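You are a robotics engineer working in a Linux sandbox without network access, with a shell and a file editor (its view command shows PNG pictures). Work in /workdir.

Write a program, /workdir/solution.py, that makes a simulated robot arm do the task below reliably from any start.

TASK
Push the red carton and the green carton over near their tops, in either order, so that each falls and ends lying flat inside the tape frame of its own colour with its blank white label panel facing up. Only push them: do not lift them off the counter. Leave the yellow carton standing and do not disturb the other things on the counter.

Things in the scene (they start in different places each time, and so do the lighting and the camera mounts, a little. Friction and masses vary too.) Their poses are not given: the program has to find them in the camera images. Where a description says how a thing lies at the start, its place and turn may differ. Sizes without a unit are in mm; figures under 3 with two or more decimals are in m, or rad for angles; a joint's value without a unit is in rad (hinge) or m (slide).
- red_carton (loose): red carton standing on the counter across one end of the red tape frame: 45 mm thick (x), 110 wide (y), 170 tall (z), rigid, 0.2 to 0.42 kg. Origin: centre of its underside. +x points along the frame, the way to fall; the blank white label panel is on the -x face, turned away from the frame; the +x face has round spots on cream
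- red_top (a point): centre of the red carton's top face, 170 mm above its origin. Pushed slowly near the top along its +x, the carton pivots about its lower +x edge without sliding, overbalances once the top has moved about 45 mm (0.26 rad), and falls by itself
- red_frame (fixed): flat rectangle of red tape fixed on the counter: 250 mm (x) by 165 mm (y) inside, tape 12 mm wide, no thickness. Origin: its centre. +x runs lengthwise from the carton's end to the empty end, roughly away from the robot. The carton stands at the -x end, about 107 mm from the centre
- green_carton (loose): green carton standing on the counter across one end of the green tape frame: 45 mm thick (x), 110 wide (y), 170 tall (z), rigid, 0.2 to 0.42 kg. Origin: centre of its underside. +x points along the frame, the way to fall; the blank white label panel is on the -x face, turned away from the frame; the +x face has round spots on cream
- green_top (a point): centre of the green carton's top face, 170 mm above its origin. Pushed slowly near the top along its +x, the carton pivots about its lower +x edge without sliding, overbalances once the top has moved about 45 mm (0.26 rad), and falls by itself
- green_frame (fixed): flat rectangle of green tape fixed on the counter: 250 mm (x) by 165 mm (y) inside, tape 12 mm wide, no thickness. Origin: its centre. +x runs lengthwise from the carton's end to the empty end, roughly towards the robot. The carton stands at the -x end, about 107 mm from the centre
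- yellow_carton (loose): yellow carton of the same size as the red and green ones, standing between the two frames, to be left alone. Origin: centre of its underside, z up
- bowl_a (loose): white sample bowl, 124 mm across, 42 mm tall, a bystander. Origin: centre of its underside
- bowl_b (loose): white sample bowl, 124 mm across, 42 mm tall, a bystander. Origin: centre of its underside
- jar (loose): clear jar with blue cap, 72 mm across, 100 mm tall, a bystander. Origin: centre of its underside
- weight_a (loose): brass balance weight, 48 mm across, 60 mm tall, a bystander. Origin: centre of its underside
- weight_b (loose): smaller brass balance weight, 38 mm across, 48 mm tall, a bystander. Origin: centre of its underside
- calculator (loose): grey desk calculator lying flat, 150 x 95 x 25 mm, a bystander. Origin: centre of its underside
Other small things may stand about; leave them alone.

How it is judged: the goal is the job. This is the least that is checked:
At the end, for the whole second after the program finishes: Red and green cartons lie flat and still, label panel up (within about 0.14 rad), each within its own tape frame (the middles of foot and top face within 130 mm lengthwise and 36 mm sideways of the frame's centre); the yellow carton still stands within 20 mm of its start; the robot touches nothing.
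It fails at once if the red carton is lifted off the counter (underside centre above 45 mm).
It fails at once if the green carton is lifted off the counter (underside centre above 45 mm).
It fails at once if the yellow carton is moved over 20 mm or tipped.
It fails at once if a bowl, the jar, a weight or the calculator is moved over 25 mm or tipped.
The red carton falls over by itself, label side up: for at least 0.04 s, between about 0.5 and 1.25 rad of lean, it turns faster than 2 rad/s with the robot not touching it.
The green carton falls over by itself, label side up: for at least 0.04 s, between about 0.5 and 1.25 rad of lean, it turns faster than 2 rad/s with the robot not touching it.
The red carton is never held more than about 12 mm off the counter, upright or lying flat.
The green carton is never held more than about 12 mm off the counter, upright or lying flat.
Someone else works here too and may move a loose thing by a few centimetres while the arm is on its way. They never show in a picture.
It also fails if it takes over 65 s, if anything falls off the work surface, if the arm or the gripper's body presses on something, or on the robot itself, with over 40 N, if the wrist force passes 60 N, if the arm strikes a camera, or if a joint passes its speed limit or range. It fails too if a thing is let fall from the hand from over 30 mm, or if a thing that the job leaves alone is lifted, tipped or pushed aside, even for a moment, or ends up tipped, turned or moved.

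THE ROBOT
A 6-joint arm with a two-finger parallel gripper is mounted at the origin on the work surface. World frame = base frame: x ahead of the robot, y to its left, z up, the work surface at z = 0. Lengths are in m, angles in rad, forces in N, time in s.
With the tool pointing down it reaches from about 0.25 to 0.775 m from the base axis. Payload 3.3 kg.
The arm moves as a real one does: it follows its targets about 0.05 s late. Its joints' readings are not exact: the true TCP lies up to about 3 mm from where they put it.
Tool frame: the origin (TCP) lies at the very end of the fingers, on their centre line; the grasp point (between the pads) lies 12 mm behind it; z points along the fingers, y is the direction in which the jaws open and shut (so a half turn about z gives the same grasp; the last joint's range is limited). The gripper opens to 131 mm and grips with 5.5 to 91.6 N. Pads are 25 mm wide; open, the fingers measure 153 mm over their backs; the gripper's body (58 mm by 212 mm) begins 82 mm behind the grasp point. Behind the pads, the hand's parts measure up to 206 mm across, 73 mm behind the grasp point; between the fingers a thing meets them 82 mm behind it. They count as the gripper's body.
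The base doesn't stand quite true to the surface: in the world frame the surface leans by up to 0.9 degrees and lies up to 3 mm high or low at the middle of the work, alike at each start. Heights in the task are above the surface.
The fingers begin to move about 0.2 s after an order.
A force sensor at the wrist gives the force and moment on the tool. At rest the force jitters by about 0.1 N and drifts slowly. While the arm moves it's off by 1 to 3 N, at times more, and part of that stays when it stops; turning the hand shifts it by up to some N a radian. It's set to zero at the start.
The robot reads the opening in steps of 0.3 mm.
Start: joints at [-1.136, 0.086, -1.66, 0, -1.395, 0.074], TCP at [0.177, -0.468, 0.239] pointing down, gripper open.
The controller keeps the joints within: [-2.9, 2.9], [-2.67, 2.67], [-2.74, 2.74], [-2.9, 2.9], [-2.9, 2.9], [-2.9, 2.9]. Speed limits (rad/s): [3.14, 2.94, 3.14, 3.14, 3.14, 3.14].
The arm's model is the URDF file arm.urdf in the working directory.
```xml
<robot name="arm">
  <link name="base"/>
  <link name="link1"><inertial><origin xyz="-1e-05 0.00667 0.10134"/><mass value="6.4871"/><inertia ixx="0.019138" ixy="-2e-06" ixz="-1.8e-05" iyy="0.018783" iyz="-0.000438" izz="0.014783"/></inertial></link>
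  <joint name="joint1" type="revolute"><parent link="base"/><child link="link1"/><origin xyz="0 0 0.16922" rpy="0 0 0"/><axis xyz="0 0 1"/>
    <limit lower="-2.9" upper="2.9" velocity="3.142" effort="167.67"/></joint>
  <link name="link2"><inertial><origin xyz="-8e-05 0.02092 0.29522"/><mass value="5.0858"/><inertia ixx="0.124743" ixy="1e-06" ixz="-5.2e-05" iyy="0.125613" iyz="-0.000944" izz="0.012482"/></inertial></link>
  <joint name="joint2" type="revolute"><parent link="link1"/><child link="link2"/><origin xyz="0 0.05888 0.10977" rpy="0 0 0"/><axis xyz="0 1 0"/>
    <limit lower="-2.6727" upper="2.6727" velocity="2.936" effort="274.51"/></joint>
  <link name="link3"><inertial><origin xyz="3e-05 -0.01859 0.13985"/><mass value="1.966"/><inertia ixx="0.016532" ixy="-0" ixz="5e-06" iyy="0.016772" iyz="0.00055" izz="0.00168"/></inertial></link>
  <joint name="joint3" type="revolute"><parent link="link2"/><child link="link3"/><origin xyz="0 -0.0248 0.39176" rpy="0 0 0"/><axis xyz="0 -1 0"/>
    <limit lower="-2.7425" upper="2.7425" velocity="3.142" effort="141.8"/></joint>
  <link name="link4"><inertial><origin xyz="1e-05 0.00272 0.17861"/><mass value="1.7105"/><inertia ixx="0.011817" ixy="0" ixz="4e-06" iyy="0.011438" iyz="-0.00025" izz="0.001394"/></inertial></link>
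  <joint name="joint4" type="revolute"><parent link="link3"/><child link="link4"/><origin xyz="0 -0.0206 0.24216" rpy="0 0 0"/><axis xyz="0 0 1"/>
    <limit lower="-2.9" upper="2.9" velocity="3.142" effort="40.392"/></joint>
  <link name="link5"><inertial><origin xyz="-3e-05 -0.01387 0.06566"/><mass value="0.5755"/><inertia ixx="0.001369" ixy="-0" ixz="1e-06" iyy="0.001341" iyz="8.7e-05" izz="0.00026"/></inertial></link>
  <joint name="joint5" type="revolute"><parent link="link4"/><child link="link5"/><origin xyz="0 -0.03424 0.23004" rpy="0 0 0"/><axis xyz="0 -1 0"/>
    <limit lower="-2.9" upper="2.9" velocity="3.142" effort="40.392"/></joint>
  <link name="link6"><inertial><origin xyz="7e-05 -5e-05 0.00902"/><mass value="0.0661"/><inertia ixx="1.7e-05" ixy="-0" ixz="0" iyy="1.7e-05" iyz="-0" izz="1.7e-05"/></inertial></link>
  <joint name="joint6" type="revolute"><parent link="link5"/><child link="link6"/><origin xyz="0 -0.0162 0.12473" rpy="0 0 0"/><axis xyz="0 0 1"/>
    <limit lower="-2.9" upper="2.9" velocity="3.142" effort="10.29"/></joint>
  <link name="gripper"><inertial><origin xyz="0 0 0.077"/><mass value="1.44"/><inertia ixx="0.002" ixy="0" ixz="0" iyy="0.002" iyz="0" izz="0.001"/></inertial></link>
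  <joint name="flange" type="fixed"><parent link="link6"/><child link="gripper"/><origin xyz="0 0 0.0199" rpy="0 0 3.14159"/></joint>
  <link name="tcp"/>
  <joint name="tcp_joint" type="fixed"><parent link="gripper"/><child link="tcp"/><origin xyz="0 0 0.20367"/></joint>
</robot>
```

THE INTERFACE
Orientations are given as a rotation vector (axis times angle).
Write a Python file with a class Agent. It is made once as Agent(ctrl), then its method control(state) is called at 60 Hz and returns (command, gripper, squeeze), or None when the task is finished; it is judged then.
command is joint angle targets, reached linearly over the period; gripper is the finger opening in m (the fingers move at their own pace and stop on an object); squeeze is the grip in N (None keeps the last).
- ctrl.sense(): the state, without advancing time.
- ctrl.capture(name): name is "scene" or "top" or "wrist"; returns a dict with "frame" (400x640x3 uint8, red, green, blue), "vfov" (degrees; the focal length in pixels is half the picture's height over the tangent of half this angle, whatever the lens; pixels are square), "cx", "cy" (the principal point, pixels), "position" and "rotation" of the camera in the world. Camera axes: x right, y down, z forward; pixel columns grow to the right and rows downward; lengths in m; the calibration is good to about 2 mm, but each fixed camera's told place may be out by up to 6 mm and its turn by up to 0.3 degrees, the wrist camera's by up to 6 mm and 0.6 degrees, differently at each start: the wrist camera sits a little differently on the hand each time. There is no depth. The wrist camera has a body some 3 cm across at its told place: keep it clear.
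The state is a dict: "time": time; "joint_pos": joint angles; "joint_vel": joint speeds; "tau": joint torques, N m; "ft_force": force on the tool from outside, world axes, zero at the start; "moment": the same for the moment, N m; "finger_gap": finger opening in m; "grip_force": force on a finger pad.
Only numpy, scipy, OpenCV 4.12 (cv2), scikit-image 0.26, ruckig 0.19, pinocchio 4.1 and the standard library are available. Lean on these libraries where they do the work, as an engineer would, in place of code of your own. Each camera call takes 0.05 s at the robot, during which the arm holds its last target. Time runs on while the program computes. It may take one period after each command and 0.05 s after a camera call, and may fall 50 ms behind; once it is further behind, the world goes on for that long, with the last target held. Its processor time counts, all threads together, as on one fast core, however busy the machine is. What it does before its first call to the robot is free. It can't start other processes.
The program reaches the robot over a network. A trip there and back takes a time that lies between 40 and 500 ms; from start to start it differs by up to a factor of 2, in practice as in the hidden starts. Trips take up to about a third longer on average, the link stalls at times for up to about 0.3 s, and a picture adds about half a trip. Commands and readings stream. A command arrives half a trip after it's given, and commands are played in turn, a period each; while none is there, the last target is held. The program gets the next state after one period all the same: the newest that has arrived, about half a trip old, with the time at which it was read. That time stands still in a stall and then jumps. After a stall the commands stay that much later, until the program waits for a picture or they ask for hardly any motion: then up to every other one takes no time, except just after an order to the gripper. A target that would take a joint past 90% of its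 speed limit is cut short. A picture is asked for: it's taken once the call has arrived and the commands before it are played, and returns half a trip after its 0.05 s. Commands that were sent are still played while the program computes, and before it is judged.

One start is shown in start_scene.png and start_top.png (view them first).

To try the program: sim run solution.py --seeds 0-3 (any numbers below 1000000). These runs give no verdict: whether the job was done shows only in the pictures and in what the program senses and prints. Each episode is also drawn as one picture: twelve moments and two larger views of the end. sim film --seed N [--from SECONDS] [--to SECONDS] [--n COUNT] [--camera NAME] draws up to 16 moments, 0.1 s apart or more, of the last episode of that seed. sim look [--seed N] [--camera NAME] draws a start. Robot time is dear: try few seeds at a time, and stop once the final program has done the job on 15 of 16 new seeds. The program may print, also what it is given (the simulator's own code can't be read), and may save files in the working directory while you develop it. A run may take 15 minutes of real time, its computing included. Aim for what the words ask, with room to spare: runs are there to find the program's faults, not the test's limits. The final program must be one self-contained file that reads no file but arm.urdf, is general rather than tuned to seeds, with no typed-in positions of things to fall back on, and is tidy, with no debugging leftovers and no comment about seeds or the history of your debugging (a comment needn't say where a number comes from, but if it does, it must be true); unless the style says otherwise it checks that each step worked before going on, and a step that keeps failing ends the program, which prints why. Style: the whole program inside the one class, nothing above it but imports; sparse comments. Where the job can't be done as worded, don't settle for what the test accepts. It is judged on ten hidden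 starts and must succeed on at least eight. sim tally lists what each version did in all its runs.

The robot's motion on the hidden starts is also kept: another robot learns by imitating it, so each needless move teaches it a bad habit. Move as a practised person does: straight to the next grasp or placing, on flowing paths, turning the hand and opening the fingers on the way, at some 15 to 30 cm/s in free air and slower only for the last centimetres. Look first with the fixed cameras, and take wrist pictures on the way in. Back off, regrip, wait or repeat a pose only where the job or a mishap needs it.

```bash
cd /workdir; ls -la; sim --help; cat arm.urdf | head -50; nproc
```

View /workdir/start_scene.png

View /workdir/start_top.png

```text
total 744
drwxr-xr-x  3 agent agent   4096 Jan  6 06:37 .
drwxr-xr-x 23 root  root    4096 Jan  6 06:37 ..
-rw-r--r--  1 agent agent   3051 Jan  1  1970 arm.urdf
drwxr-xr-x  2 agent agent   4096 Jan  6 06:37 pics
-rw-r--r--  1 agent agent 386754 Jan  1  1970 start_scene.png
-rw-r--r--  1 agent agent 355634 Jan  1  1970 start_top.png
usage: sim [-h] {run,look,film,tally} ...

positional arguments:
  {run,look,film,tally}

options:
  -h, --help            show this help message and exit
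<robot name="arm">
  <link name="base"/>
  <link name="link1"><inertial><origin xyz="-1e-05 0.00667 0.10134"/><mass value="6.4871"/><inertia ixx="0.019138" ixy="-2e-06" ixz="-1.8e-05" iyy="0.018783" iyz="-0.000438" izz="0.014783"/></inertial></link>
  <joint name="joint1" type="revolute"><parent link="base"/><child link="link1"/><origin xyz="0 0 0.16922" rpy="0 0 0"/><axis xyz="0 0 1"/>
    <limit lower="-2.9" upper="2.9" velocity="3.142" effort="167.67"/></joint>
  <link name="link2"><inertial><origin xyz="-8e-05 0.02092 0.29522"/><mass value="5.0858"/><inertia ixx="0.124743" ixy="1e-06" ixz="-5.2e-05" iyy="0.125613" iyz="-0.000944" izz="0.012482"/></inertial></link>
  <joint name="joint2" type="revolute"><parent link="link1"/><child link="link2"/><origin xyz="0 0.05888 0.10977" rpy="0 0 0"/><axis xyz="0 1 0"/>
    <limit lower="-2.6727" upper="2.6727" velocity="2.936" effort="274.51"/></joint>
  <link name="link3"><inertial><origin xyz="3e-05 -0.01859 0.13985"/><mass value="1.966"/><inertia ixx="0.016532" ixy="-0" ixz="5e-06" iyy="0.016772" iyz="0.00055" izz="0.00168"/></inertial></link>
  <joint name="joint3" type="revolute"><parent link="link2"/><child link="link3"/><origin xyz="0 -0.0248 0.39176" rpy="0 0 0"/><axis xyz="0 -1 0"/>
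    <limit lower="-2.7425" upper="2.7425" velocity="3.142" effort="141.8"/></joint>
  <link name="link4"><inertial><origin xyz="1e-05 0.00272 0.17861"/><mass value="1.7105"/><inertia ixx="0.011817" ixy="0" ixz="4e-06" iyy="0.011438" iyz="-0.00025" izz="0.001394"/></inertial></link>
  <joint name="joint4" type="revolute"><parent link="link3"/><child link="link4"/><origin xyz="0 -0.0206 0.24216" rpy="0 0 0"/><axis xyz="0 0 1"/>
    <limit lower="-2.9" upper="2.9" velocity="3.142" effort="40.392"/></joint>
  <link name="link5"><inertial><origin xyz="-3e-05 -0.01387 0.06566"/><mass value="0.5755"/><inertia ixx="0.001369" ixy="-0" ixz="1e-06" iyy="0.001341" iyz="8.7e-05" izz="0.00026"/></inertial></link>
  <joint name="joint5" type="revolute"><parent link="link4"/><child link="link5"/><origin xyz="0 -0.03424 0.23004" rpy="0 0 0"/><axis xyz="0 -1 0"/>
    <limit lower="-2.9" upper="2.9" velocity="3.142" effort="40.392"/></joint>
  <link name="link6"><inertial><origin xyz="7e-05 -5e-05 0.00902"/><mass value="0.0661"/><inertia ixx="1.7e-05" ixy="-0" ixz="0" iyy="1.7e-05" iyz="-0" izz="1.7e-05"/></inertial></link>
  <joint name="joint6" type="revolute"><parent link="link5"/><child link="link6"/><origin xyz="0 -0.0162 0.12473" rpy="0 0 0"/><axis xyz="0 0 1"/>
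    <limit lower="-2.9" upper="2.9" velocity="3.142" effort="10.29"/></joint>
  <link name="gripper"><inertial><origin xyz="0 0 0.077"/><mass value="1.44"/><inertia ixx="0.002" ixy="0" ixz="0" iyy="0.002" iyz="0" izz="0.001"/></inertial></link>
  <joint name="flange" type="fixed"><parent link="link6"/><child link="gripper"/><origin xyz="0 0 0.0199" rpy="0 0 3.14159"/></joint>
  <link name="tcp"/>
  <joint name="tcp_joint" type="fixed"><parent link="gripper"/><child link="tcp"/><origin xyz="0 0 0.20367"/></joint>
</robot>4
```

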